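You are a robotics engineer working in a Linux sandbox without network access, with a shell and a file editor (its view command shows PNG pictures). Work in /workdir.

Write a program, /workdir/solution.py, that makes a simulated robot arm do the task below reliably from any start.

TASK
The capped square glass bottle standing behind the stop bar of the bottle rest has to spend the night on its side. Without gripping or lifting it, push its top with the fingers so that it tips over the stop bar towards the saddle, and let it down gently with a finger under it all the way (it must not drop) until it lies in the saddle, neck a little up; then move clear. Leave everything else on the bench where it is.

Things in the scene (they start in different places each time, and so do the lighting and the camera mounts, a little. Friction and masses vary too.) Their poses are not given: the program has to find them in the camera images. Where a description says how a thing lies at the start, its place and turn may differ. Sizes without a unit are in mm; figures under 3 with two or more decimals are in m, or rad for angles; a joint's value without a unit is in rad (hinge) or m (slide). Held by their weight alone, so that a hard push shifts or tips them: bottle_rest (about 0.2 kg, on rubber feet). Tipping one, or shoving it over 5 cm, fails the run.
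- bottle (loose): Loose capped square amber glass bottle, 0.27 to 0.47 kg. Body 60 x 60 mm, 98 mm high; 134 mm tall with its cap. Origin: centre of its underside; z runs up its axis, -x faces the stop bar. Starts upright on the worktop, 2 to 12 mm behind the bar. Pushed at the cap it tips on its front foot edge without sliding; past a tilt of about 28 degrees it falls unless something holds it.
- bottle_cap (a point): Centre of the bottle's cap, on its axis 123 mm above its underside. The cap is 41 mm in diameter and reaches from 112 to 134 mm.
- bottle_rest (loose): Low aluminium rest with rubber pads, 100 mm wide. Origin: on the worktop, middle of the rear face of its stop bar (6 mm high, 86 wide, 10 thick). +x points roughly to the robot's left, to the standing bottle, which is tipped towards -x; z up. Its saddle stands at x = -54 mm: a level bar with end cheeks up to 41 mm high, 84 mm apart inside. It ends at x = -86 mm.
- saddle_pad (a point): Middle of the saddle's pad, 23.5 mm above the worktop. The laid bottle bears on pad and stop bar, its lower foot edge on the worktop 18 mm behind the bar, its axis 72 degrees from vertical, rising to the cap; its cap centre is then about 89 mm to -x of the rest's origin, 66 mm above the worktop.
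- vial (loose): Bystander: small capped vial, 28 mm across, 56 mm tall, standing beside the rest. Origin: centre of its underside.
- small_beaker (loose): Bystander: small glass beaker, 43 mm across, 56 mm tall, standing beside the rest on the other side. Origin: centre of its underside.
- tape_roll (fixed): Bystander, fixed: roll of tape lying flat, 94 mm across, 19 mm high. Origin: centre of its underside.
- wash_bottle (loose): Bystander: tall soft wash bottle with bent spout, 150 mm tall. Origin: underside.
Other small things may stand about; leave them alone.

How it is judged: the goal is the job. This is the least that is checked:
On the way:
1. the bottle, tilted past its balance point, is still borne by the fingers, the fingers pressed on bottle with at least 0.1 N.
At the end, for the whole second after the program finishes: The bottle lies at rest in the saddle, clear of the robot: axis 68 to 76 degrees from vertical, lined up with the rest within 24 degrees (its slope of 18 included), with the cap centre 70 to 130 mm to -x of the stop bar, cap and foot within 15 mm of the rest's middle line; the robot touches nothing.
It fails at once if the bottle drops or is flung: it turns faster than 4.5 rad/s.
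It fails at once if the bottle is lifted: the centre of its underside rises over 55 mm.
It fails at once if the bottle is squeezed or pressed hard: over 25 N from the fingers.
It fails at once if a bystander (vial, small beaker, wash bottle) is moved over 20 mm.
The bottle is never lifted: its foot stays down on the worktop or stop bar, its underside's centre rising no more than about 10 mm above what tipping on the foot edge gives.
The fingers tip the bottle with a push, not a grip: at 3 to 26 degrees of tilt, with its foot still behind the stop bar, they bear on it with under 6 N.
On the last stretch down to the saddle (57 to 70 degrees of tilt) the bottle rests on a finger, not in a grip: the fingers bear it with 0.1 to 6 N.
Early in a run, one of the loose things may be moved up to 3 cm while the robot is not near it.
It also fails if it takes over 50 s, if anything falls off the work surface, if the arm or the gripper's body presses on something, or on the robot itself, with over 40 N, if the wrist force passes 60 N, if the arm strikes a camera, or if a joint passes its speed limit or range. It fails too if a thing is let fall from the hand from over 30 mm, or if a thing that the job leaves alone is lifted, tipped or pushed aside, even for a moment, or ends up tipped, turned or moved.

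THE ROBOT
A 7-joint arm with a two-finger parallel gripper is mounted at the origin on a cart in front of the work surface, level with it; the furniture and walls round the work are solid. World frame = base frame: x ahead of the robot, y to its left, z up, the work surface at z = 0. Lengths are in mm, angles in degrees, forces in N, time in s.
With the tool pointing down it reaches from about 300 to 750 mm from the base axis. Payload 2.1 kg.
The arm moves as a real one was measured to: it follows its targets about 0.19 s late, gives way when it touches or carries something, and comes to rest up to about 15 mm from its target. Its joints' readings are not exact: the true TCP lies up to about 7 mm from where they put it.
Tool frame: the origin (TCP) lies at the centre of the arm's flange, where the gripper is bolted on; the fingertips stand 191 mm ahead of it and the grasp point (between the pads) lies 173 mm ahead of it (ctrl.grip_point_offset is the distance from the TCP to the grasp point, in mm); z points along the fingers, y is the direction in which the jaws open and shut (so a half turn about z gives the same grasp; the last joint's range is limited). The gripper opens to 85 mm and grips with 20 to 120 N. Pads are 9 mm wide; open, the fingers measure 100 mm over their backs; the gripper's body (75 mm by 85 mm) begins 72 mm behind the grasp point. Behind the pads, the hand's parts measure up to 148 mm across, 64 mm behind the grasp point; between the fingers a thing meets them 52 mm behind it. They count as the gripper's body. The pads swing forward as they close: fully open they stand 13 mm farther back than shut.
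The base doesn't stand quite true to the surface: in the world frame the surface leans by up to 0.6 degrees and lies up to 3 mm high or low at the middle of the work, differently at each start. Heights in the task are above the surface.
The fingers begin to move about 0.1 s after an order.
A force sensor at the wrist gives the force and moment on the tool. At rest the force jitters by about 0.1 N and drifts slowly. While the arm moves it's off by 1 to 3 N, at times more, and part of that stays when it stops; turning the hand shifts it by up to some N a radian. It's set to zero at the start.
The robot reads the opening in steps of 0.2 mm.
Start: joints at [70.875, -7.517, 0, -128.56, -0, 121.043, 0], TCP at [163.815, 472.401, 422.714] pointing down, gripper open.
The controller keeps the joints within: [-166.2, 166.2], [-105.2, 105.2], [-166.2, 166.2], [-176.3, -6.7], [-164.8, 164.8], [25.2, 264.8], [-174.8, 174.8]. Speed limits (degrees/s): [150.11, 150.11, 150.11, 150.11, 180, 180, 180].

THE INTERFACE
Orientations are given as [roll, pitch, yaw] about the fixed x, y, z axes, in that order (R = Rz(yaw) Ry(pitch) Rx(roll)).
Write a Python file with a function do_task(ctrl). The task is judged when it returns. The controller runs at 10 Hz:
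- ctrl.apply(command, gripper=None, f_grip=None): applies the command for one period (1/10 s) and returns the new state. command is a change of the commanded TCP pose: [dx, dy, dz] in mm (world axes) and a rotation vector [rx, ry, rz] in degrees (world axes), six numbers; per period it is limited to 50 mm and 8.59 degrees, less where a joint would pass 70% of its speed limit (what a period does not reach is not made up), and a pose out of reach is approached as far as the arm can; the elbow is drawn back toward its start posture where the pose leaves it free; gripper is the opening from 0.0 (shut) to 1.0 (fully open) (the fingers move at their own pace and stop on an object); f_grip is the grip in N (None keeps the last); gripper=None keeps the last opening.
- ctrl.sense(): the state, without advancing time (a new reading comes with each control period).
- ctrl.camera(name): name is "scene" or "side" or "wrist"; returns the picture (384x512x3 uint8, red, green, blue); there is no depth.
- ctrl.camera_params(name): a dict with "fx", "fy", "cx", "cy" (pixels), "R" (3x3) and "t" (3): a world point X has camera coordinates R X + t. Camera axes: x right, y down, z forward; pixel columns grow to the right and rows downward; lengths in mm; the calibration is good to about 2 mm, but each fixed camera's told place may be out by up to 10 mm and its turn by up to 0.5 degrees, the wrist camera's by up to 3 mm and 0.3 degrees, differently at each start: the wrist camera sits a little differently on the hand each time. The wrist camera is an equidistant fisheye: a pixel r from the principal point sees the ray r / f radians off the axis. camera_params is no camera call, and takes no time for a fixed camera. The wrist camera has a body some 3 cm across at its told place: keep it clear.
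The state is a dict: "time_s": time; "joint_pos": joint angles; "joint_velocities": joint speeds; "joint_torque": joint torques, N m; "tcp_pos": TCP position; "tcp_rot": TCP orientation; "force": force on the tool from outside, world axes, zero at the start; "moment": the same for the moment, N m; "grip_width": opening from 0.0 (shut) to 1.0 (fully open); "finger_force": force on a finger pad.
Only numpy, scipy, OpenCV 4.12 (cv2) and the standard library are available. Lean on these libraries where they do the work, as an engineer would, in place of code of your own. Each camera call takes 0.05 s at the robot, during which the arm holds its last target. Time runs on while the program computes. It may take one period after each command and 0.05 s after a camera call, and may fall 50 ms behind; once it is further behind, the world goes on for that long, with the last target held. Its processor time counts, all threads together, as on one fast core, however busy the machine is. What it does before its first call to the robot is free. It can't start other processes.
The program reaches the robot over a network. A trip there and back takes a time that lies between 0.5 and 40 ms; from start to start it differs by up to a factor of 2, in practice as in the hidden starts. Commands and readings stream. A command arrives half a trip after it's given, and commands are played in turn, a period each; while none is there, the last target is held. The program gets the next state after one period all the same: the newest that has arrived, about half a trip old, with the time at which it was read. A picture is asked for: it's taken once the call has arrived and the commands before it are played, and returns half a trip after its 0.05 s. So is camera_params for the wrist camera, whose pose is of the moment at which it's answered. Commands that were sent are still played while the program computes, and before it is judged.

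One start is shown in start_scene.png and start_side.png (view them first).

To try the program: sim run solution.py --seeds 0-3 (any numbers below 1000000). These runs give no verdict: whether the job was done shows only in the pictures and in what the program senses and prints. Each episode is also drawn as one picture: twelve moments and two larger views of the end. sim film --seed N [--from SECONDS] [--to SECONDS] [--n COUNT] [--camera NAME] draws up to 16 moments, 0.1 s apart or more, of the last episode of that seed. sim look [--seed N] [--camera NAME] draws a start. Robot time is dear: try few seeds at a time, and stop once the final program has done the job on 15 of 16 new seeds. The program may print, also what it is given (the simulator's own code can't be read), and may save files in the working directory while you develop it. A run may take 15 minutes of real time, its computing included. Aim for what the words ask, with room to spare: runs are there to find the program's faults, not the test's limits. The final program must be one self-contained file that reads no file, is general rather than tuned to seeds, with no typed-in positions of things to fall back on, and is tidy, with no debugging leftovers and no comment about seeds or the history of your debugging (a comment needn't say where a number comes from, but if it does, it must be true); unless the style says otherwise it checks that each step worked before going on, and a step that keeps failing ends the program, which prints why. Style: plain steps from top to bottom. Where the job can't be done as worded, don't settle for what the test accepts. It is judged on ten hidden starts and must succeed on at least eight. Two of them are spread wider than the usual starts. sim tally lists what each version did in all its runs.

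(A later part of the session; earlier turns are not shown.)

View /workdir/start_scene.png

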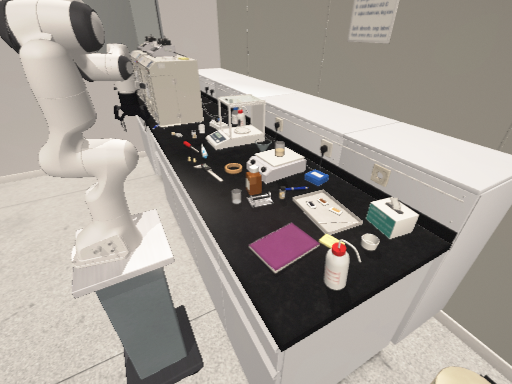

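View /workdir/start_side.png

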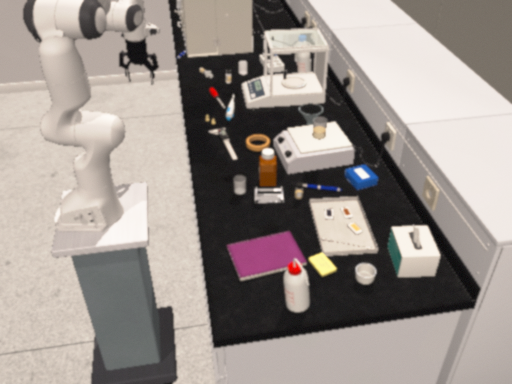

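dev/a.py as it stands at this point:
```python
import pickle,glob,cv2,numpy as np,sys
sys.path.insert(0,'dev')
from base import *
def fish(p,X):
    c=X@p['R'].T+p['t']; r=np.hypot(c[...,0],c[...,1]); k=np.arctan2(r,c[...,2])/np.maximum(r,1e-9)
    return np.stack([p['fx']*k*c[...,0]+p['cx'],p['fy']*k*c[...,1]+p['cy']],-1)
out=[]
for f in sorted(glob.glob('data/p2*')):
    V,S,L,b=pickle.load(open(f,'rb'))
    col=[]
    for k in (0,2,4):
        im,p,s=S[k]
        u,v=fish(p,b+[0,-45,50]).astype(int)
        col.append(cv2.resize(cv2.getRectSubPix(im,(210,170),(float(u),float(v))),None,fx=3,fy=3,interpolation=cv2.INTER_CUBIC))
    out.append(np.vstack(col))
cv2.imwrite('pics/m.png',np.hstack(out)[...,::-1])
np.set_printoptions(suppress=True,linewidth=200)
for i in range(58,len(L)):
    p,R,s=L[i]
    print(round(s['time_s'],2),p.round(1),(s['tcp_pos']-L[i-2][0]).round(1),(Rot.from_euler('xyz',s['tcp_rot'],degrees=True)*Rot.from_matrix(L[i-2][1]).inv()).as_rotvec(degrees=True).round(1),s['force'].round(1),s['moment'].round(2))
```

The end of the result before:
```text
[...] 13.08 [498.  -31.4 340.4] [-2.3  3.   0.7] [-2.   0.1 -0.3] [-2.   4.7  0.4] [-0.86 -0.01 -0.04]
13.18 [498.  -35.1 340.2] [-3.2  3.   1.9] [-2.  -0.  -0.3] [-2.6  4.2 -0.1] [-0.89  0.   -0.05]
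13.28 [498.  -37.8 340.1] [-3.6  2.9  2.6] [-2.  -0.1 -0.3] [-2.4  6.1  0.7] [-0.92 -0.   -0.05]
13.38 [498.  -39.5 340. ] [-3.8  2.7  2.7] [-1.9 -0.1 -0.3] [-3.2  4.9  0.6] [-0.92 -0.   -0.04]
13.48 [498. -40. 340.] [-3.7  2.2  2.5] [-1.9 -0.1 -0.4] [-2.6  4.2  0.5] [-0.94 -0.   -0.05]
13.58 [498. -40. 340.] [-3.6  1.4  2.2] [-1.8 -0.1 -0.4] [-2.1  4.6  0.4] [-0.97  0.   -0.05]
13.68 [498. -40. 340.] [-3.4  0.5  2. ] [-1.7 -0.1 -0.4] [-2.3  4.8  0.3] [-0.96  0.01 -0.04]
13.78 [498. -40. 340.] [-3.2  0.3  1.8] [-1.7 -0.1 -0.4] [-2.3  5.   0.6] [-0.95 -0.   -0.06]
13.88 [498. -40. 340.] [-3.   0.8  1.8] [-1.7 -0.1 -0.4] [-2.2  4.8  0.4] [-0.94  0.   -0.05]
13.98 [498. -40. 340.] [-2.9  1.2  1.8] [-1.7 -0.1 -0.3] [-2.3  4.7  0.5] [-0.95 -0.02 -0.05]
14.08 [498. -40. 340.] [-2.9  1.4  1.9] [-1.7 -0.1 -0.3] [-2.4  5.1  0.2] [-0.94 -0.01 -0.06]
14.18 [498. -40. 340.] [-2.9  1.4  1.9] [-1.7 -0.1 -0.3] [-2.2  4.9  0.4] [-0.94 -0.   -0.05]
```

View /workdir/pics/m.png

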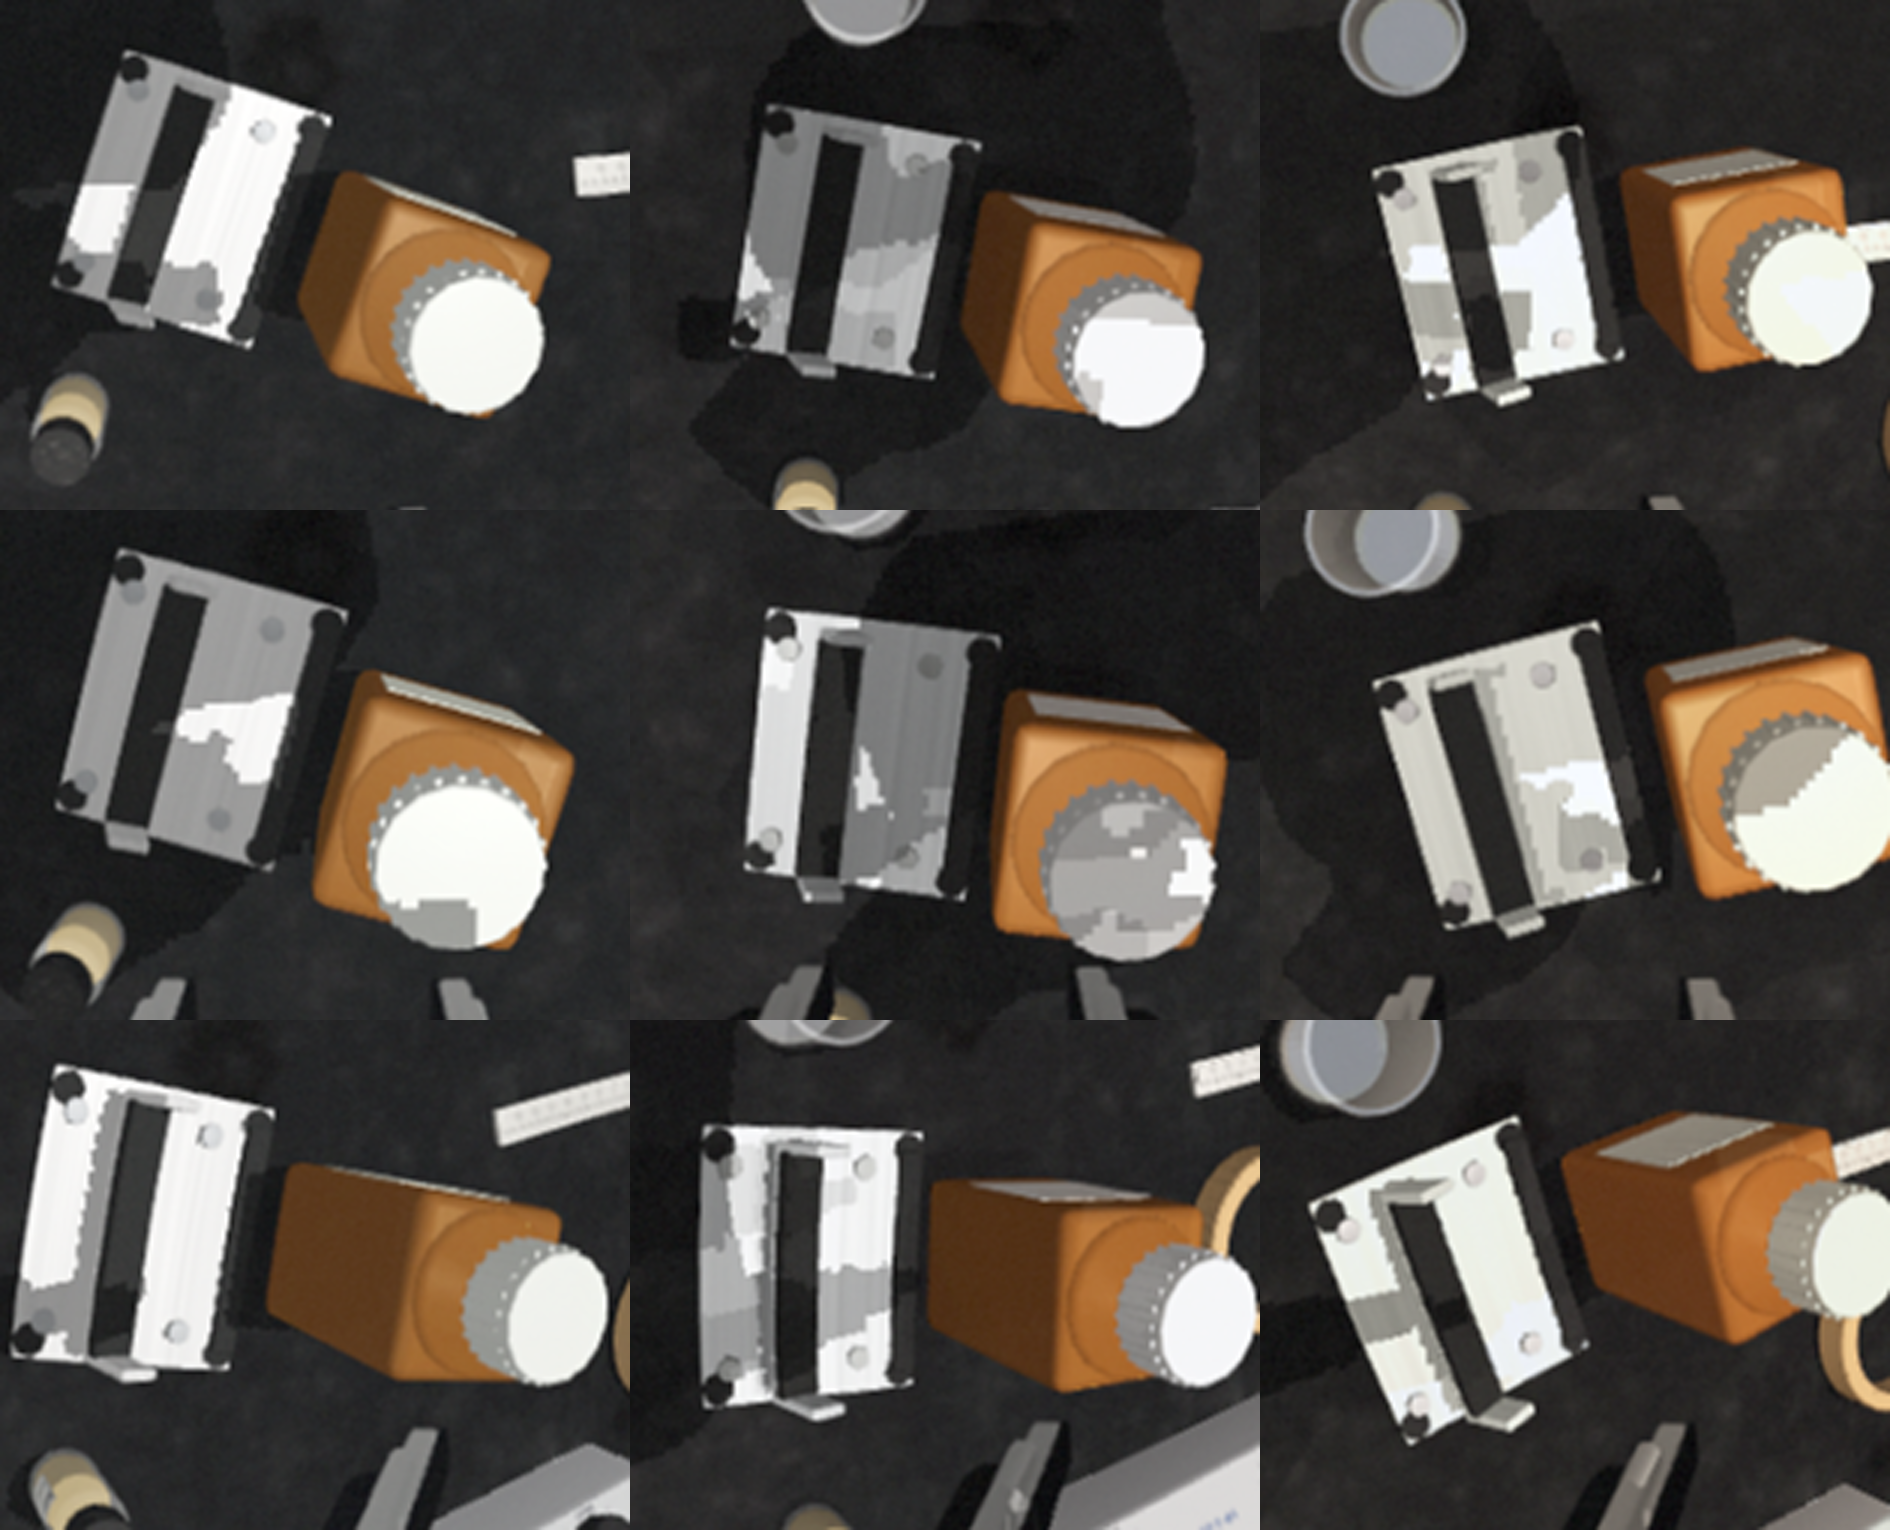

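```bash
cd /workdir; cat > dev/vis.py <<'E'
import cv2
import numpy as np
from scipy.optimize import least_squares
from scipy.spatial.transform import Rotation as Rot

HALF, BODY_H, CAP_R, CAP_BOTTOM, CAP_TOP = 30.0, 98.0, 20.5, 112.0, 134.0
BAR_H = 6.0
PLATE_H=3.0

class View:
    def __init__(self, image, params, fisheye=True):
        self.image=image
        self.params, self.fisheye = params, fisheye
        rgb = image.astype(np.float32)
        r, g, b = cv2.split(rgb)
        warm = (r - b) / (r + b + 20)
        self.amber = np.clip((warm - 0.15) / 0.2, 0, 1) * np.clip((g - b) / 8, 0, 1)
        self.pale = np.clip((rgb.min(2) - 55) / 45, 0, 1) * np.clip((0.25 - warm) / 0.12, 0, 1)

    def project(self, points):
        p = self.params
        c = points @ p["R"].T + p["t"]
        if self.fisheye:
            r = np.hypot(c[..., 0], c[..., 1]) + 1e-9
            scale = np.arctan2(r, c[..., 2]) / r
        else:
            scale = 1 / c[..., 2]
        return c[..., :2] * scale[..., None] * (p["fx"], p["fy"]) + (p["cx"], p["cy"])

def sample(layer, pixels):
    return cv2.remap(layer, pixels.astype(np.float32), None, cv2.INTER_LINEAR)

def ring(radius, z, n=24):
    a = np.arange(n) * 2 * np.pi / n
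    return np.c_[radius * np.cos(a), radius * np.sin(a), np.full(n, z)]

def place(pose, points):
    """pose = x, y, z, yaw, tilt"""
    return Rot.from_euler("ZY", [pose[3], -pose[4]], degrees=True).apply(points) + pose[:3]

CAP = np.r_[ring(CAP_R, CAP_BOTTOM), ring(CAP_R-.5, CAP_TOP)]
RR=4.
BODY = np.array([p + (sx * (HALF-RR), sy * (HALF-RR), 0) for sx in (-1, 1) for sy in (-1, 1)
                 for p in np.r_[ring(RR-2, 0, 8),ring(RR, 3, 8), ring(RR, BODY_H - 4, 8), ring(RR-2, BODY_H-1, 8)]])

def outline(view, pose, solid):
    c = place(pose, solid) @ view.params["R"].T + view.params["t"]
    corners = solid[cv2.convexHull((c[:, :2] / c[:, 2:]).astype(np.float32), returnPoints=False)[:, 0]]
    return list(zip(corners, np.roll(corners, -1, 0)))

def marks(segments, spacing=4.0):
    pts, dirs = [], []
    for a, b in segments:
        a,b=np.array(a,float),np.array(b,float)
        length = np.linalg.norm(b - a)
        n = int(round(length / spacing))
        for k in range(n):
            pts.append(a + (k + 0.5) / n * (b - a)); dirs.append((b - a) / length)
    return np.array(pts), np.array(dirs)

def bottle_edges(view, pose):
    cap = marks(outline(view, pose, CAP))
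    body = marks(outline(view, pose, BODY))
    hull = cv2.convexHull(view.project(place(pose, CAP)).astype(np.float32))
    seen = np.array([cv2.pointPolygonTest(hull, tuple(p), True) < -3 for p in view.project(place(pose, body[0]))])
    return [(view.pale, *cap), (view.amber, body[0][seen], body[1][seen])]

def rest_edges(view, pose):
    z=PLATE_H
    return [(view.pale, *marks([((-86,-36,z),(-86,36,z)),((-72,50,z),(-14,50,z)),((-10,36,BAR_H),(-10,-36,BAR_H)),((-14,-50,z),(-72,-50,z))]))]

def fit(views, edges, pose, free, reaches=(10,6,3,3),dbg=None):
    pose = np.array(pose, float)
    for reach in reaches:
        found, total = [], 0
        steps = np.arange(-reach - 2, reach + 2.1, 0.5)
        for view in views:
            for layer, pts, dirs in edges(view, pose):
                px = view.project(place(pose, pts))
                along = view.project(place(pose, pts + dirs)) - px
                out = along[:, ::-1] * (1, -1) / np.linalg.norm(along, axis=1, keepdims=True)
                profile = sample(layer, px[:, None] + steps[:, None] * out[:, None])
                fall = cv2.filter2D(profile, -1, np.array([[1, 1, 1, 1, 0, -1, -1, -1, -1]]) / 4, borderType=cv2.BORDER_REPLICATE)
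                best = (fall * (1 - 0.4 * np.abs(steps) / reach)).argmax(1)
                weight = np.clip(fall, 0, 1) ** 4 * (np.abs(steps - steps[best][:, None]) <= 1.5) + 1e-12
                shift = weight @ steps / weight.sum(1)
                good = fall[np.arange(len(pts)), best] > 0.4
                found.append((view, pts[good], (px + shift[:, None] * out)[good], out[good]))
                total += len(pts)
        def misses(values):
            pose[free] = values
            return np.concatenate([((v.project(place(pose, pts)) - px) * out).sum(1) for v, pts, px, out in found])
        result = least_squares(misses, pose[free], loss="cauchy", f_scale=reach / 4, max_nfev=8)
        miss = misses(result.x)
    if dbg is not None: dbg+=[(v,v.project(place(pose,pts)),px) for v,pts,px,o in found]
    return pose, np.sum(np.abs(miss) < 1.5) / total, np.median(miss),np.median(abs(miss))

def search(view, near):
    g=np.stack(np.meshgrid(np.arange(-60,61,3.),np.arange(-60,61,3.),[0]),-1).reshape(-1,1,3)+near
    sc=sample(view.pale,view.project(g+np.r_[ring(8,134,6),ring(17,134,12)])).mean(1)+sample(view.amber,view.project(g+ring(27,98,16))).mean(1)
    b=g[sc.argmax(),0]
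    cand=[]
    inside=np.array([(x,y,3) for x in(-82,-35,-25,-14) for y in(-46,-25,0,25,46)],float)
    outside=np.array([(x,y,3) for x in(-91,-5) for y in(-40,-20,0,20,40)]+[(x,y,3) for x in(-80,-35,-14) for y in(-55,55)],float)
    off=np.stack(np.meshgrid(np.arange(-75,-25,3.),np.arange(-36,37,3.),[0]),-1).reshape(-1,1,3)
    for yaw in range(45,136,4):
        R=Rot.from_euler('z',yaw,degrees=True).as_matrix()
        s=sample(view.pale,view.project((off+inside)@R.T+b)).mean(1)-sample(view.pale,view.project((off+outside)@R.T+b)).mean(1)
        cand.append((s.max(),*(R@off[s.argmax(),0]+b),yaw,0))
    r=max(cand)
    return np.r_[b,r[4],0],np.array(r[1:]),sc.max(),r[0]
E
cat > dev/a.py <<'E'
import pickle,glob,sys,time
sys.path.insert(0,'dev')
from vis import *
np.set_printoptions(suppress=True,linewidth=200,precision=2)
out=[]
for f in sorted(glob.glob('data/p2*')):
    V,S,L,b=pickle.load(open(f,'rb'))
    W=[View(s[0],s[1]) for s in S]
    t=time.time();B,R,s1,s2=search(W[0],b);print(b,B,R,s1,s2,time.time()-t)
    col=[]
    for ks in [(0,),(1,),(2,),(3,),(4,),(0,1),(0,2)]:
        d=[];t=time.time()
        fb=fit([W[k] for k in ks],bottle_edges,B,[0,1,2,3],dbg=d); fr=fit([W[k] for k in ks],rest_edges,R,[0,1,2,3],dbg=d)
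        rel=Rot.from_euler('z',-fr[0][3],degrees=True).apply(fb[0][:3]-fr[0][:3])-[30,0,0]
        print(ks,fb[0],np.array(fb[1:]),fr[0],np.array(fr[1:]),rel,round(time.time()-t,2))
        if ks in[(0,),(2,),(4,)]:
            v=W[ks[0]]; c=(v.project(b+[0,-45,50])-[105,85]).astype(int)
            im=cv2.resize(cv2.getRectSubPix(v.image,(211,171),(float(c[0]+105),float(c[1]+85))),None,fx=3,fy=3,interpolation=cv2.INTER_CUBIC)
            for _,a,p in d:
                for q in a: cv2.circle(im,tuple(((q-c)*3+1.5).astype(int)),2,(0,255,0),-1)
                for q in p: cv2.circle(im,tuple(((q-c)*3+1.5).astype(int)),1,(255,0,0),-1)
            col.append(im)
    out.append(np.vstack(col))
cv2.imwrite('pics/m.png',np.hstack(out)[...,::-1])
E
python3 dev/a.py
```

View /workdir/pics/m.png

```text
[528. 166.   0.] [537. 160.   0.  73.   0.] [525.84 113.22   0.    73.     0.  ] 1.6817317 0.9036195 0.1139979362487793
(0,) [535.15 155.79   7.07  73.3    0.  ] [0.74 0.1  0.56] [526.91 115.37  11.24  72.83   0.  ] [0.94 0.01 0.15] [11.05  4.06 -4.17] 0.14
(1,) [536.91 156.91   7.69  74.45   0.  ] [ 0.99 -0.03  0.2 ] [528.26 118.91  13.78  72.7    0.  ] [ 0.94 -0.01  0.15] [ 8.86  3.04 -6.08] 0.12
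(2,) [535.52 157.41   7.26  73.84   0.  ] [ 0.79 -0.04  0.38] [527.44 117.75  11.59  72.78   0.  ] [0.94 0.05 0.17] [10.27  4.03 -4.33] 0.13
(3,) [536.43 158.     7.07  74.63   0.  ] [ 0.95 -0.09  0.38] [527.59 119.04  12.49  72.56   0.  ] [ 0.94 -0.01  0.13] [ 9.82  3.24 -5.42] 0.13
(4,) [530.55 153.98   4.36  73.02   0.  ] [0.91 0.13 0.47] [521.34 112.75   6.24  72.99   0.  ] [0.91 0.05 0.36] [12.12  3.25 -1.88] 0.13
(0, 1) [536.96 156.61   5.21  73.68   0.  ] [0.82 0.02 0.6 ] [528.14 115.49   6.65  72.57   0.  ] [ 0.85 -0.52  0.53] [11.87  3.9  -1.44] 0.22
(0, 2) [536.12 157.06   4.94  74.16   0.  ] [ 0.7  -0.15  0.71] [527.3  116.09   8.47  72.84   0.  ] [ 0.88 -0.52  0.63] [11.74  3.66 -3.53] 0.25
[546. 124.   0.] [555. 124.   0.  81.   0.] [555.29  87.5    0.    81.     0.  ] 1.6875 0.90559024 0.12112045288085938
(0,) [557.06 124.41   6.02  82.62   0.  ] [0.78 0.08 0.36] [555.78  88.54   9.19  81.18   0.  ] [ 0.94 -0.    0.17] [ 5.65  4.24 -3.17] 0.14
(1,) [559.85 124.91   4.34  82.5    0.  ] [0.93 0.01 0.3 ] [557.53  91.9   13.6   80.66   0.  ] [0.73 0.05 0.28] [ 2.94  3.07 -9.26] 0.13
(2,) [557.86 125.58   6.    83.02   0.  ] [0.82 0.   0.29] [556.23  90.2   10.41  81.01   0.  ] [ 0.94 -0.04  0.17] [ 5.21  3.91 -4.41] 0.13
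(3,) [558.62 126.11   6.61  83.17   0.  ] [ 0.92 -0.01  0.36] [556.15  92.04  12.55  81.04   0.  ] [0.94 0.03 0.21] [ 4.04  2.86 -5.94] 0.13
(4,) [552.49 123.44   2.62  82.78   0.  ] [0.86 0.01 0.32] [550.21  86.8    4.14  81.33   0.  ] [0.92 0.06 0.25] [ 6.56  3.27 -1.53] 0.14
(0, 1) [559.08 125.14   3.85  82.44   0.  ] [0.79 0.11 0.7 ] [557.16  88.5    6.2   80.95   0.  ] [ 0.73 -0.03  0.46] [ 6.48  3.86 -2.35] 0.23
(0, 2) [557.94 125.48   4.13  83.07   0.  ] [ 0.8  -0.1   0.47] [556.37  89.21   7.81  80.95   0.  ] [ 0.94 -0.33  0.48] [ 6.06  4.16 -3.68] 0.23
[498. 160.   0.] [492. 172.   0. 101.   0.] [502.96 131.34   0.   101.     0.  ] 1.6830513 0.91310114 0.12489700317382812
(0,) [491.69 171.57   3.66 102.65   0.  ] [0.81 0.01 0.43] [500.52 131.03   7.53 103.62   0.  ] [ 0.92 -0.    0.21] [11.47 -0.96 -3.87] 0.13
(1,) [494.08 173.09  -1.7  102.08   0.  ] [0.68 0.11 1.07] [501.65 134.81  10.36 103.12   0.  ] [ 0.94 -0.04  0.22] [  9.01  -1.32 -12.06] 0.16
(2,) [491.54 173.5    3.42 102.18   0.  ] [ 0.81 -0.02  0.49] [500.37 133.36   8.77 103.32   0.  ] [0.94 0.01 0.17] [11.09 -0.65 -5.35] 0.14
(3,) [492.11 174.49   2.6  103.2    0.  ] [ 0.95 -0.04  0.34] [500.32 134.99   8.62 103.38   0.  ] [ 0.94 -0.08  0.18] [10.33 -1.15 -6.02] 0.13
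(4,) [485.78 170.41  -0.71 103.1    0.  ] [0.83 0.05 0.28] [494.19 129.14   0.21 103.64   0.  ] [0.94 0.04 0.22] [12.09 -1.56 -0.92] 0.13
(0, 1) [493.   173.09   0.15 102.35   0.  ] [0.73 0.01 0.89] [502.06 131.59   3.69 103.45   0.  ] [ 0.87 -0.32  0.35] [12.47 -0.85 -3.55] 0.22
(0, 2) [492.01 173.05   2.05 102.85   0.  ] [ 0.76 -0.28  0.62] [501.27 131.83   4.75 103.4    0.  ] [ 0.88 -0.35  0.52] [12.24 -0.54 -2.69] 0.21
```

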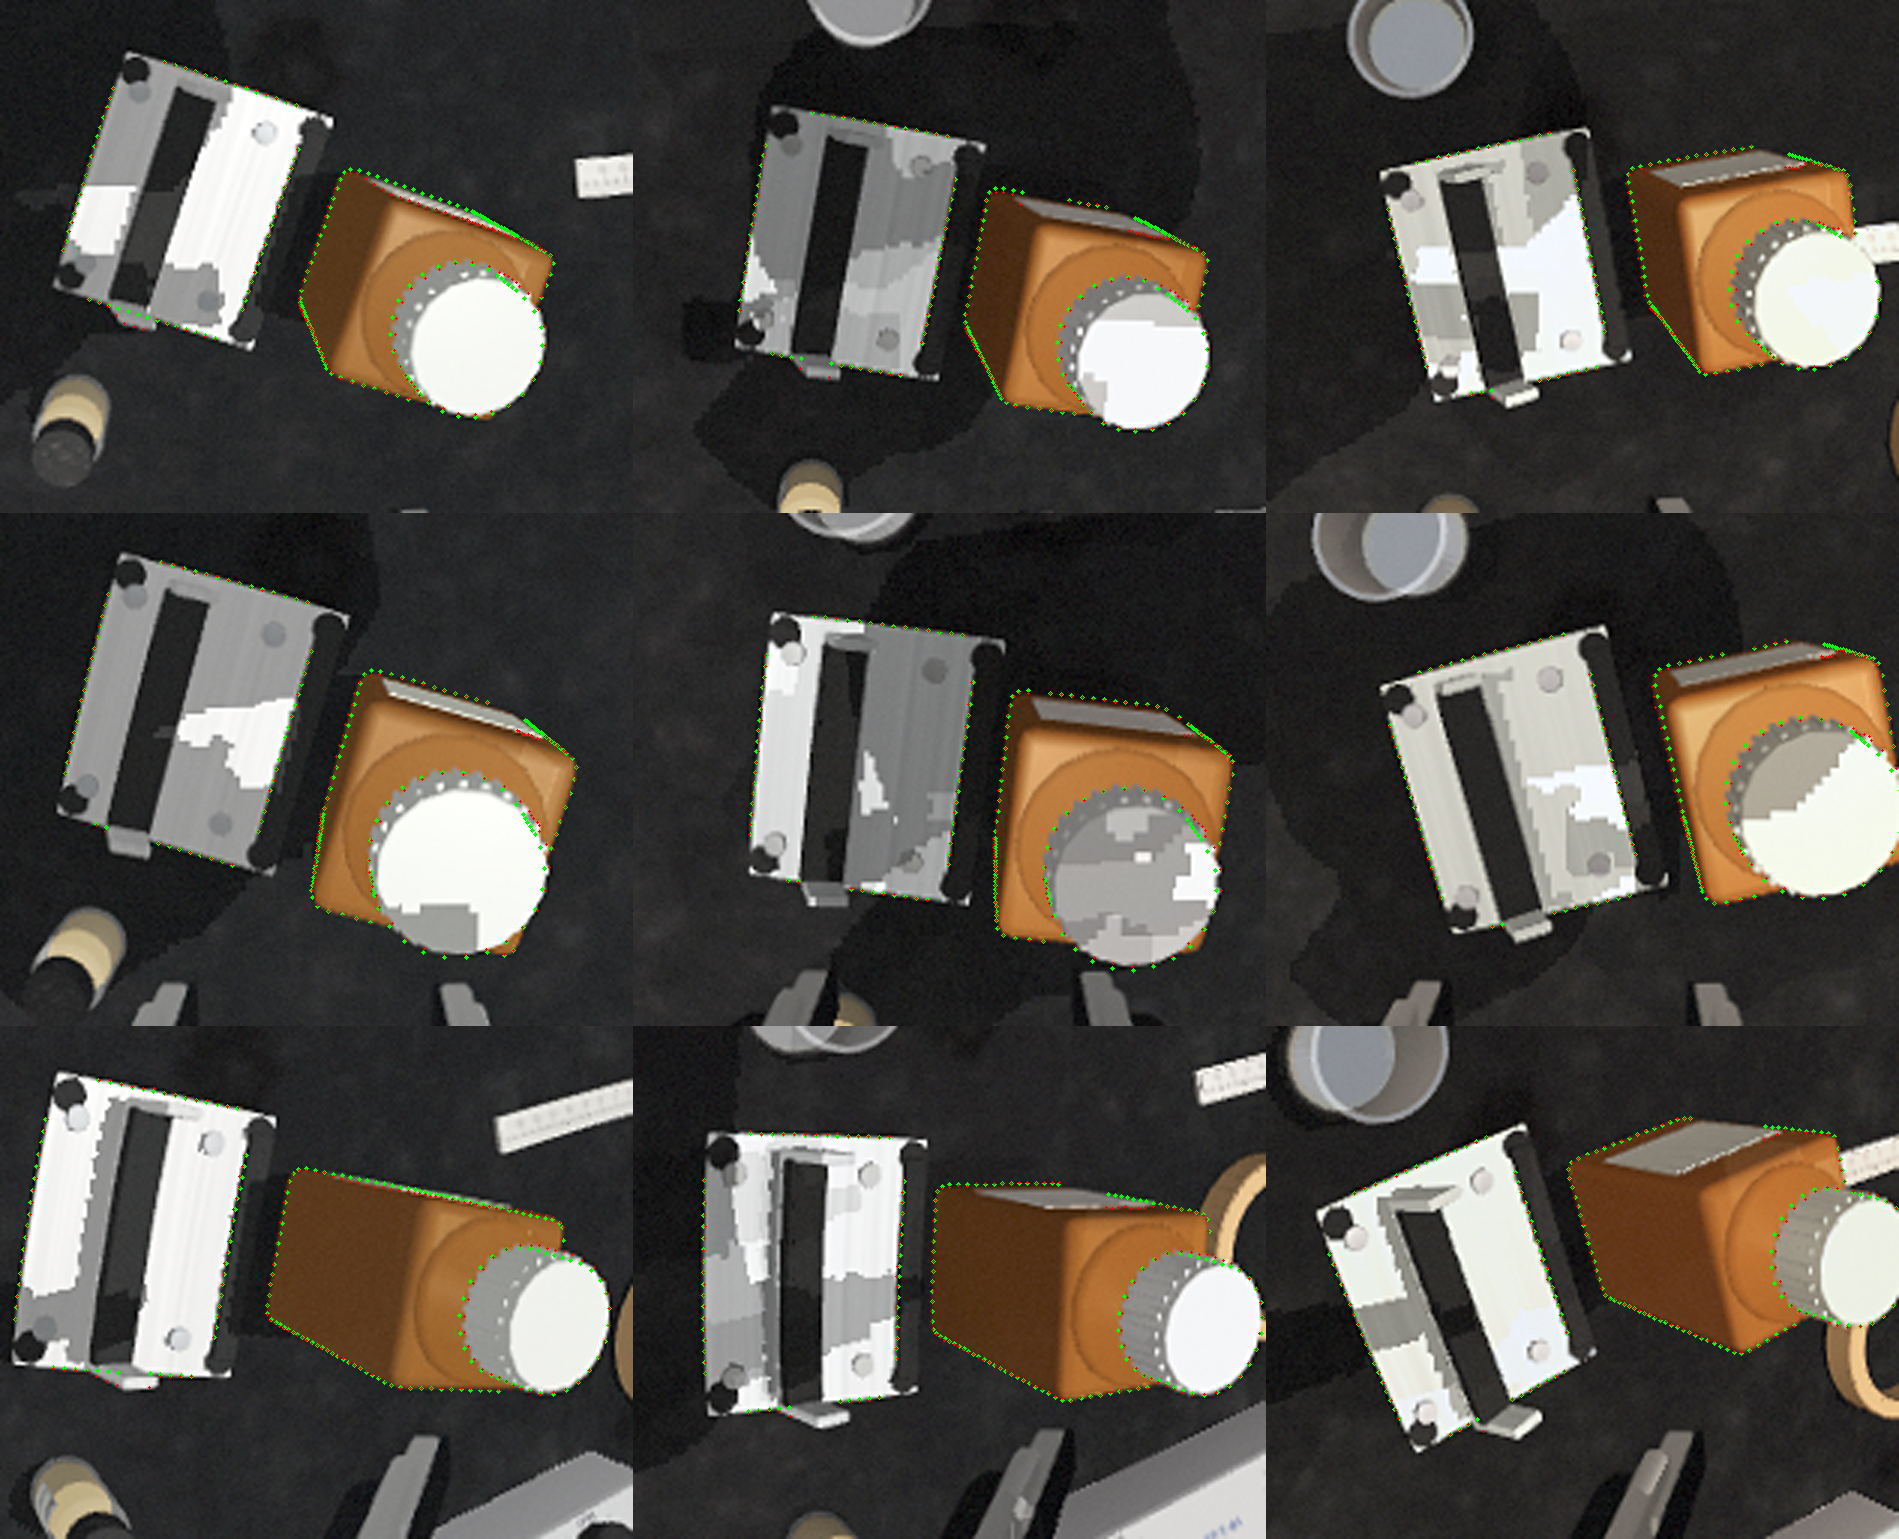

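```bash
cd /workdir; cat > solution.py <<'E'
"""Tip the square bottle over the stop bar and let it down into the saddle.

The jaws are set round the cap, a little wider than the cap, so they never grip it.
The rear finger pushes the bottle to its balance point; from there the cap lies on
the front finger, which lets it down. Lengths are in mm, angles in degrees.

A pose of the bottle or the rest is [x, y, z, yaw, tilt], tilt being towards its own -x.
"""
import cv2
import numpy as np
from scipy.optimize import least_squares
from scipy.spatial.transform import Rotation as Rot

# Bottle and rest
BODY_HALF, BODY_TOP = 30.0, 98.0
CAP_RADIUS, CAP_BOTTOM, CAP_TOP = 20.5, 112.0, 134.0
BAR_HEIGHT, PLATE_HEIGHT = 6.0, 3.0
LAID_TILT = 72.0

# Hand
FULL_OPENING = 85.0
TIP_REACH = 191.0       # flange to fingertips, jaws shut
CAGE_OPENING = 45.0     # leaves the cap 4 mm of play
OVERLAP = 16.0          # how far the fingertips reach past the cap's top rim

# Motion
RATE = 10               # control periods per second
CAGED_TILT = 38.0       # safely past the balance point: the jaws may open from here on
RELEASE_TILT = 76.0     # the finger goes on as if to this tilt, which frees it of the cap
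FORCE_LIMIT = 15.0      # N of change at the wrist that counts as a collision

X, Y, Z, YAW, TILT = range(5)


class StepFailed(Exception):
    pass


def require(condition, reason):
    if not condition:
        raise StepFailed(reason)


# ---------------------------------------------------------------- shapes

def ring(radius, z, count):
    angles = np.arange(count) * 2 * np.pi / count
    return np.c_[radius * np.cos(angles), radius * np.sin(angles), np.full(count, z)]


def grid(xs, ys, zs):
    return np.stack(np.meshgrid(xs, ys, zs), -1).reshape(-1, 3).astype(float)


def turn(pose):
    return Rot.from_euler("ZY", [pose[YAW], -pose[TILT]], degrees=True)


def to_world(pose, points):
    return points @ turn(pose).as_matrix().T + pose[:3]


def to_local(pose, points):
    return (points - pose[:3]) @ turn(pose).as_matrix()


CAP_SOLID = np.r_[ring(CAP_RADIUS, CAP_BOTTOM, 24), ring(CAP_RADIUS - 0.5, CAP_TOP, 24)]
ROUNDED_EDGE = np.r_[ring(2, 0, 8), ring(4, 3, 8), ring(4, BODY_TOP - 4, 8), ring(2, BODY_TOP - 1, 8)]
BODY_SOLID = (grid((-26, 26), (-26, 26), 0)[:, None] + ROUNDED_EDGE).reshape(-1, 3)
CAP_CENTRE = np.array([0.0, 0.0, (CAP_BOTTOM + CAP_TOP) / 2])

# Edges of the rest's bright plate, clockwise from above: far end, side, stop bar, side.
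PLATE_EDGES = np.array([
    [(-86, -36, PLATE_HEIGHT), (-86, 36, PLATE_HEIGHT)],
    [(-72, 50, PLATE_HEIGHT), (-14, 50, PLATE_HEIGHT)],
    [(-10, 36, BAR_HEIGHT), (-10, -36, BAR_HEIGHT)],
    [(-14, -50, PLATE_HEIGHT), (-72, -50, PLATE_HEIGHT)]])


# ---------------------------------------------------------------- vision

class View:
    """One picture, as maps of how amber and how pale each pixel is, with its camera."""

    def __init__(self, ctrl, name):
        image = ctrl.camera(name).astype(np.float32)
        self.params = ctrl.camera_params(name)
        self.fisheye = name == "wrist"
        red, green, blue = cv2.split(image)
        warmth = (red - blue) / (red + blue + 20)
        darkest = np.minimum(np.minimum(red, green), blue)
        self.amber = np.clip((warmth - 0.15) / 0.2, 0, 1) * np.clip((green - blue) / 8, 0, 1)
        self.pale = np.clip((darkest - 55) / 45, 0, 1) * np.clip((0.25 - warmth) / 0.12, 0, 1)

    def to_camera(self, points):
        return points @ self.params["R"].T + self.params["t"]

    def project(self, points):
        p, ray = self.params, self.to_camera(points)
        if self.fisheye:
            off_axis = np.hypot(ray[..., 0], ray[..., 1]) + 1e-9
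            scale = np.arctan2(off_axis, ray[..., 2]) / off_axis
        else:
            scale = 1 / ray[..., 2]
        return ray[..., :2] * scale[..., None] * (p["fx"], p["fy"]) + (p["cx"], p["cy"])

    def share(self, layer, places, points):
        """For each place, the mean of the layer over the points set down there."""
        return sample(layer, self.project(places[:, None] + points)).mean(1)


def sample(layer, pixels):
    return cv2.remap(layer, pixels.astype(np.float32), None, cv2.INTER_LINEAR)


def silhouette(view, pose, solid):
    """The edges that bound a convex solid in the picture."""
    rays = view.to_camera(to_world(pose, solid))
    hull = cv2.convexHull((rays[:, :2] / rays[:, 2:]).astype(np.float32), returnPoints=False)
    corners = solid[hull[:, 0]]
    return zip(corners, np.roll(corners, -1, 0))


def marks_along(edges, spacing=4.0):
    """Evenly spaced points on the edges, and the edges' directions there."""
    points, directions = [], []
    for start, end in edges:
        length = np.linalg.norm(end - start)
        count = round(length / spacing)
        points += [start + (k + 0.5) / count * (end - start) for k in range(count)]
        directions += [(end - start) / length] * count
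    return np.array(points), np.array(directions)


def bottle_marks(view, pose):
    """Marks on the cap's pale outline, and on the body's amber one where the cap does not hide it."""
    points, directions = marks_along(silhouette(view, pose, BODY_SOLID))
    cap = cv2.convexHull(view.project(to_world(pose, CAP_SOLID)).astype(np.float32))
    seen = [cv2.pointPolygonTest(cap, tuple(pixel), True) < -3
            for pixel in view.project(to_world(pose, points))]
    return [(view.amber, points[seen], directions[seen]),
            (view.pale, *marks_along(silhouette(view, pose, CAP_SOLID)))]


def rest_marks(view, pose):
    return [(view.pale, *marks_along(PLATE_EDGES))]


def find_edges(view, pose, layer, points, directions, reach):
    """Look across each mark for where the layer falls off: (pixel, outward normal, found)."""
    pixels = view.project(to_world(pose, points))
    along = view.project(to_world(pose, points + directions)) - pixels
    normals = along[:, ::-1] * (1, -1) / np.linalg.norm(along, axis=1, keepdims=True)
    steps = np.arange(-reach - 2, reach + 2.1, 0.5)
    profiles = sample(layer, pixels[:, None] + steps[:, None] * normals[:, None])
    kernel = np.array([[1, 1, 1, 1, 0, -1, -1, -1, -1]]) / 4
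    fall = cv2.filter2D(profiles, -1, kernel, borderType=cv2.BORDER_REPLICATE)
    best = (fall * (1 - 0.4 * np.abs(steps) / reach)).argmax(1)
    weights = np.clip(fall, 0, 1) ** 4 * (np.abs(steps - steps[best, None]) <= 1.5) + 1e-12
    shifts = weights @ steps / weights.sum(1) - 0.4    # bright things bleed a little outwards
    return pixels + shifts[:, None] * normals, normals, fall[np.arange(len(best)), best] > 0.4


def fit_pose(view, marks, guess, free, reaches=(10, 6, 3, 3)):
    """Fit the free parts of a pose to the picture's edges: (pose, share of the outline matched)."""
    pose = np.array(guess, float)
    for reach in reaches:
        parts = [(points, *find_edges(view, pose, layer, points, directions, reach))
                 for layer, points, directions in marks(view, pose)]
        points, pixels, normals, found = (np.concatenate(part) for part in zip(*parts))
        if found.sum() < 12:
            return pose, 0.0

        def misses(values):
            pose[free] = values
            return ((view.project(to_world(pose, points)) - pixels) * normals).sum(1)[found]

        result = least_squares(misses, pose[free], loss="cauchy", f_scale=reach / 4, max_nfev=8)
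        matched = np.abs(misses(result.x)) < 1.5
    return pose, matched.sum() / len(found)


def locate_roughly(ctrl):
    """The place within reach where both fixed cameras see an amber body under a pale cap."""
    places = grid(np.arange(300, 760, 8), np.arange(-400, 450, 8), 0)
    body, cap = grid((-18, 0, 18), 0, (10, 35, 60, 85)), ring(8, CAP_TOP - 6, 3)
    for _ in range(3):
        views = [View(ctrl, "scene"), View(ctrl, "side")]
        score = np.mean([view.share(view.amber, places, body)
                         * (0.6 + 0.4 * view.share(view.pale, places, cap)) for view in views], 0)
        if score.max() > 0.4:
            return places[score.argmax()]
    raise StepFailed("the fixed cameras do not show the standing bottle")


def guess_poses(view, near):
    """Coarse search of a wrist picture for the standing bottle, then for the rest beside it."""
    places = near + grid(np.arange(-60, 61, 3), np.arange(-60, 61, 3), 0)
    score = (view.share(view.pale, places, np.r_[ring(8, CAP_TOP, 6), ring(17, CAP_TOP, 12)])
             + view.share(view.amber, places, ring(27, BODY_TOP, 16)))
    bottle = places[score.argmax()]

    plate = grid((-82, -35, -25, -14), (-46, -25, 0, 25, 46), PLATE_HEIGHT)
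    border = np.r_[grid((-91, -5), (-40, -20, 0, 20, 40), PLATE_HEIGHT),
                   grid((-80, -35, -14), (-55, 55), PLATE_HEIGHT)]
    offsets = grid(np.arange(-75, -25, 3), np.arange(-36, 37, 3), 0)
    candidates = []
    for yaw in range(42, 139, 4):
        spin = Rot.from_euler("z", yaw, degrees=True)
        places = bottle + spin.apply(offsets)
        score = (view.share(view.pale, places, spin.apply(plate))
                 - view.share(view.pale, places, spin.apply(border)))
        candidates.append((score.max(), *places[score.argmax()], yaw, 0.0))
    rest = np.array(max(candidates)[1:])
    return np.r_[bottle, rest[YAW], 0.0], rest


# ---------------------------------------------------------------- arm

class Arm:
    """Moves the hand along paths, with integral feedback against the joints' friction.

    A hand pose is (point, rotation, opening), the point lying TIP_REACH ahead of the flange.
    """
    LAG = 2     # periods by which the arm follows its targets

    def __init__(self, ctrl):
        self.ctrl = ctrl
        self.state = ctrl.sense()
        self.sent = self.measured()
        self.goal = (*self.sent, FULL_OPENING)
        self.goals = [self.goal] * (self.LAG + 1)
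        self.point_trim, self.turn_trim = np.zeros(3), np.zeros(3)
        self.idle_force = self.state["force"]

    def measured(self):
        rotation = Rot.from_euler("xyz", self.state["tcp_rot"], degrees=True)
        return self.state["tcp_pos"] + rotation.apply([0, 0, TIP_REACH]), rotation

    def errors(self):
        point, rotation = self.measured()
        due_point, due_rotation, _ = self.goals[0]
        return due_point - point, (due_rotation * rotation.inv()).as_rotvec(degrees=True)

    def step(self, goal):
        point = goal[0] + self.point_trim
        rotation = Rot.from_rotvec(self.turn_trim, degrees=True) * goal[1]
        flange_shift = (point - rotation.apply([0, 0, TIP_REACH])
                        - self.sent[0] + self.sent[1].apply([0, 0, TIP_REACH]))
        command = np.r_[flange_shift, (rotation * self.sent[1].inv()).as_rotvec(degrees=True)]
        self.state = self.ctrl.apply(command, gripper=goal[2] / FULL_OPENING, f_grip=20)
        self.sent, self.goal, self.goals = (point, rotation), goal, self.goals[1:] + [goal]

        point_error, turn_error = self.errors()
        self.point_trim = np.clip(self.point_trim + 0.25 * point_error, -25, 25)
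        self.turn_trim = np.clip(self.turn_trim + 0.15 * turn_error, -4, 4)

        force = self.state["force"]
        require(np.linalg.norm(force - self.idle_force) < FORCE_LIMIT, "the hand ran into something")
        self.idle_force = self.idle_force + 0.03 * (force - self.idle_force)

    def follow(self, path, start, end, seconds):
        """Run through path(start) .. path(end), starting and stopping gently."""
        count = round(seconds * RATE)
        for phase in np.arange(1, count + 1) / count:
            self.step(path(start + (end - start) * (1 - np.cos(np.pi * phase)) / 2))

    def move(self, goal, seconds):
        point, rotation, opening = self.goal
        swing = (goal[1] * rotation.inv()).as_rotvec()
        self.follow(lambda part: (point + part * (goal[0] - point),
                                  Rot.from_rotvec(part * swing) * rotation,
                                  opening + part * (goal[2] - opening)), 0, 1, seconds)

    def settle(self, tolerance=1.5):
        for waited in range(25):
            self.step(self.goal)
            if waited >= self.LAG and np.linalg.norm(self.errors()[0]) < tolerance:
                return
        require(np.linalg.norm(self.errors()[0]) < 4 * tolerance, "the arm does not reach its target")


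# ---------------------------------------------------------------- the tipping motion

def hand_rotation(yaw, lean):
    """Jaws along the direction of tipping, camera on the robot's side, leaning with the bottle."""
    return Rot.from_euler("ZX", [yaw - 90, 180 + lean], degrees=True)


def pad_setback(opening):
    """How far the linkage draws the pads back from where they stand when shut."""
    return 57.0 - np.sqrt(57.2 ** 2 - (opening / 2 - 5.4) ** 2)


def tipped_pose(bottle, rest, tilt):
    """Where the bottle will be at this tilt.

    It turns on its front foot edge until its face meets the stop bar; then the foot
    edge slides back from the bar, and the bottle squares up to the rest.
    """
    foot = to_local(rest, to_world(bottle, np.array([-BODY_HALF, 0, 0])))
    foot[X] = max(foot[X], BAR_HEIGHT * np.tan(np.radians(min(tilt, LAID_TILT))))
    yaw = np.interp(tilt, (CAGED_TILT, LAID_TILT), (bottle[YAW], rest[YAW]))
    on_edge = np.r_[to_world(rest, foot), yaw, tilt]
    return np.r_[to_world(on_edge, np.array([BODY_HALF, 0, 0])), yaw, tilt]


def hand_at(bottle, rest, tilt):
    """The hand pose that has the front finger under the cap at this tilt.

    Up to CAGED_TILT the hand leans with the bottle. After that it leans little further,
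    so that the wrist stays high above the bench, and opens to keep the rear finger off the bottle.
    """
    pose = tipped_pose(bottle, rest, tilt)
    beyond = max(tilt - CAGED_TILT, 0)
    rotation = hand_rotation(pose[YAW], tilt - beyond + 9 * (1 - np.exp(-beyond / 9)))
    opening = np.interp(beyond, (0, 24), (CAGE_OPENING, FULL_OPENING))
    rim = to_world(pose, np.array([-CAP_RADIUS, 0, CAP_TOP]))
    across = CAP_RADIUS + (opening - CAGE_OPENING) / 2
    return rim + rotation.apply([0, -across, OVERLAP + pad_setback(opening)]), rotation, opening


def backed_off(hand, distance, opening):
    return hand[0] - hand[1].apply([0, 0, distance]), hand[1], opening


def do_task(ctrl):
    arm = Arm(ctrl)
    near = locate_roughly(ctrl)
    arm.move((near + (30, -50, 190), hand_rotation(90, 0), 70), 3.5)
    arm.settle(3)
    view = View(ctrl, "wrist")
    bottle, rest = guess_poses(view, near)
    bottle, q1 = fit_pose(view, bottle_marks, bottle, [X, Y, Z, YAW])
    rest, q2 = fit_pose(view, rest_marks, rest, [X, Y, Z, YAW])
    print(near, bottle, q1, rest, q2)
    arm.move(backed_off(hand_at(bottle, rest, 0), 45, 70), 2)
    arm.settle()
    view = View(ctrl, "wrist")
    bottle, q1 = fit_pose(view, bottle_marks, bottle, [X, Y, Z, YAW])
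    rest, q2 = fit_pose(view, rest_marks, rest, [X, Y, Z, YAW])
    print(bottle, q1, rest, q2)
    arm.move(backed_off(hand_at(bottle, rest, 0), 0, 70), 2)
    arm.settle()
    View(ctrl, "wrist")
    arm.move(hand_at(bottle, rest, 0), 1.2)
    arm.settle()
    View(ctrl, "wrist")
    t0 = 0
    for t, s in ((20, 3), (38, 3), (55, 3), (68, 3), (76, 2)):
        arm.follow(lambda t: hand_at(bottle, rest, t), t0, t, s)
        arm.settle()
        view = View(ctrl, "wrist")
        print(t, tipped_pose(bottle, rest, t), fit_pose(view, bottle_marks, tipped_pose(bottle, rest, min(t, 72)), [X, Y, Z, YAW, TILT]))
        t0 = t
    arm.move(backed_off(arm.goal, 70, 85), 2)
    arm.settle()
    View(ctrl, "wrist")
    arm.move((to_world(rest, np.array([-50, -30, 170])), hand_rotation(rest[YAW], 0), 85), 2.5)
    arm.settle()
    View(ctrl, "wrist")
E
cat > dev/rec.py <<'E'

_task=do_task
def do_task(ctrl):
    import pickle,time
    np.set_printoptions(suppress=True,linewidth=200,precision=1)
    log=[];pics=[];goals=[]
    _step=Arm.step
    def step(s,g):
        _step(s,g); goals.append((g[0],g[1].as_matrix(),g[2],np.r_[s.errors()],s.state))
    Arm.step=step
    class P:
        grip_point_offset=ctrl.grip_point_offset
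        def sense(s): return ctrl.sense()
        def apply(s,*a,**k): return ctrl.apply(*a,**k)
        def camera(s,n): s.im=ctrl.camera(n); return s.im
        def camera_params(s,n):
            p=ctrl.camera_params(n); pics.append((n,s.im,p,ctrl.sense())); return p
    try: _task(P())
    finally:
        Arm.step=_step
        f='data/run_%d.pkl'%int(time.time()*1000); print(f)
        pickle.dump((pics,goals),open(f,'wb'))
E
cat > dev/go.sh <<'E'
cd /workdir; cat solution.py dev/rec.py > dev/recorded.py; sim run dev/recorded.py --seeds $1
E
python3 -c "
from solution import *
b=np.array([500,100,0,90,0.]);r=np.array([500,63,0,90,0.])
for t in(0,20,38,55,72,76):
    h=hand_at(b,r,t);print(t,h[0].round(1),h[1].as_matrix().T.round(2).tolist(),h[2],to_world(tipped_pose(b,r,t),CAP_CENTRE))
"
```

```text
0 [500.  100.  115.6] [[1.0, 0.0, 0.0], [0.0, -1.0, 0.0], [0.0, -0.0, -1.0]] 45.0 [500. 100. 123.]
20 [500.   58.7 118.9] [[1.0, 0.0, 0.0], [0.0, -0.94, -0.34], [0.0, 0.34, -0.94]] 45.0 [500.          56.12230099 125.84279666]
38 [500.   22.5 109.6] [[1.0, 0.0, 0.0], [0.0, -0.79, -0.62], [0.0, 0.62, -0.79]] 45.0 [500.          17.91396114 115.39516695]
55 [500.    9.4  91.9] [[1.0, 0.0, 0.0], [0.0, -0.7, -0.71], [0.0, 0.71, -0.7]] 73.33333333333334 [500.         -11.97952032  95.124463  ]
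72 [500.    6.2  59.8] [[1.0, 0.0, 0.0], [0.0, -0.68, -0.73], [0.0, 0.73, -0.68]] 85.0 [500.         -26.24334045  66.5407858 ]
76 [500.    2.9  51. ] [[1.0, 0.0, 0.0], [0.0, -0.68, -0.73], [0.0, 0.73, -0.68]] 85.0 [500.         -30.62261624  58.86526495]
```

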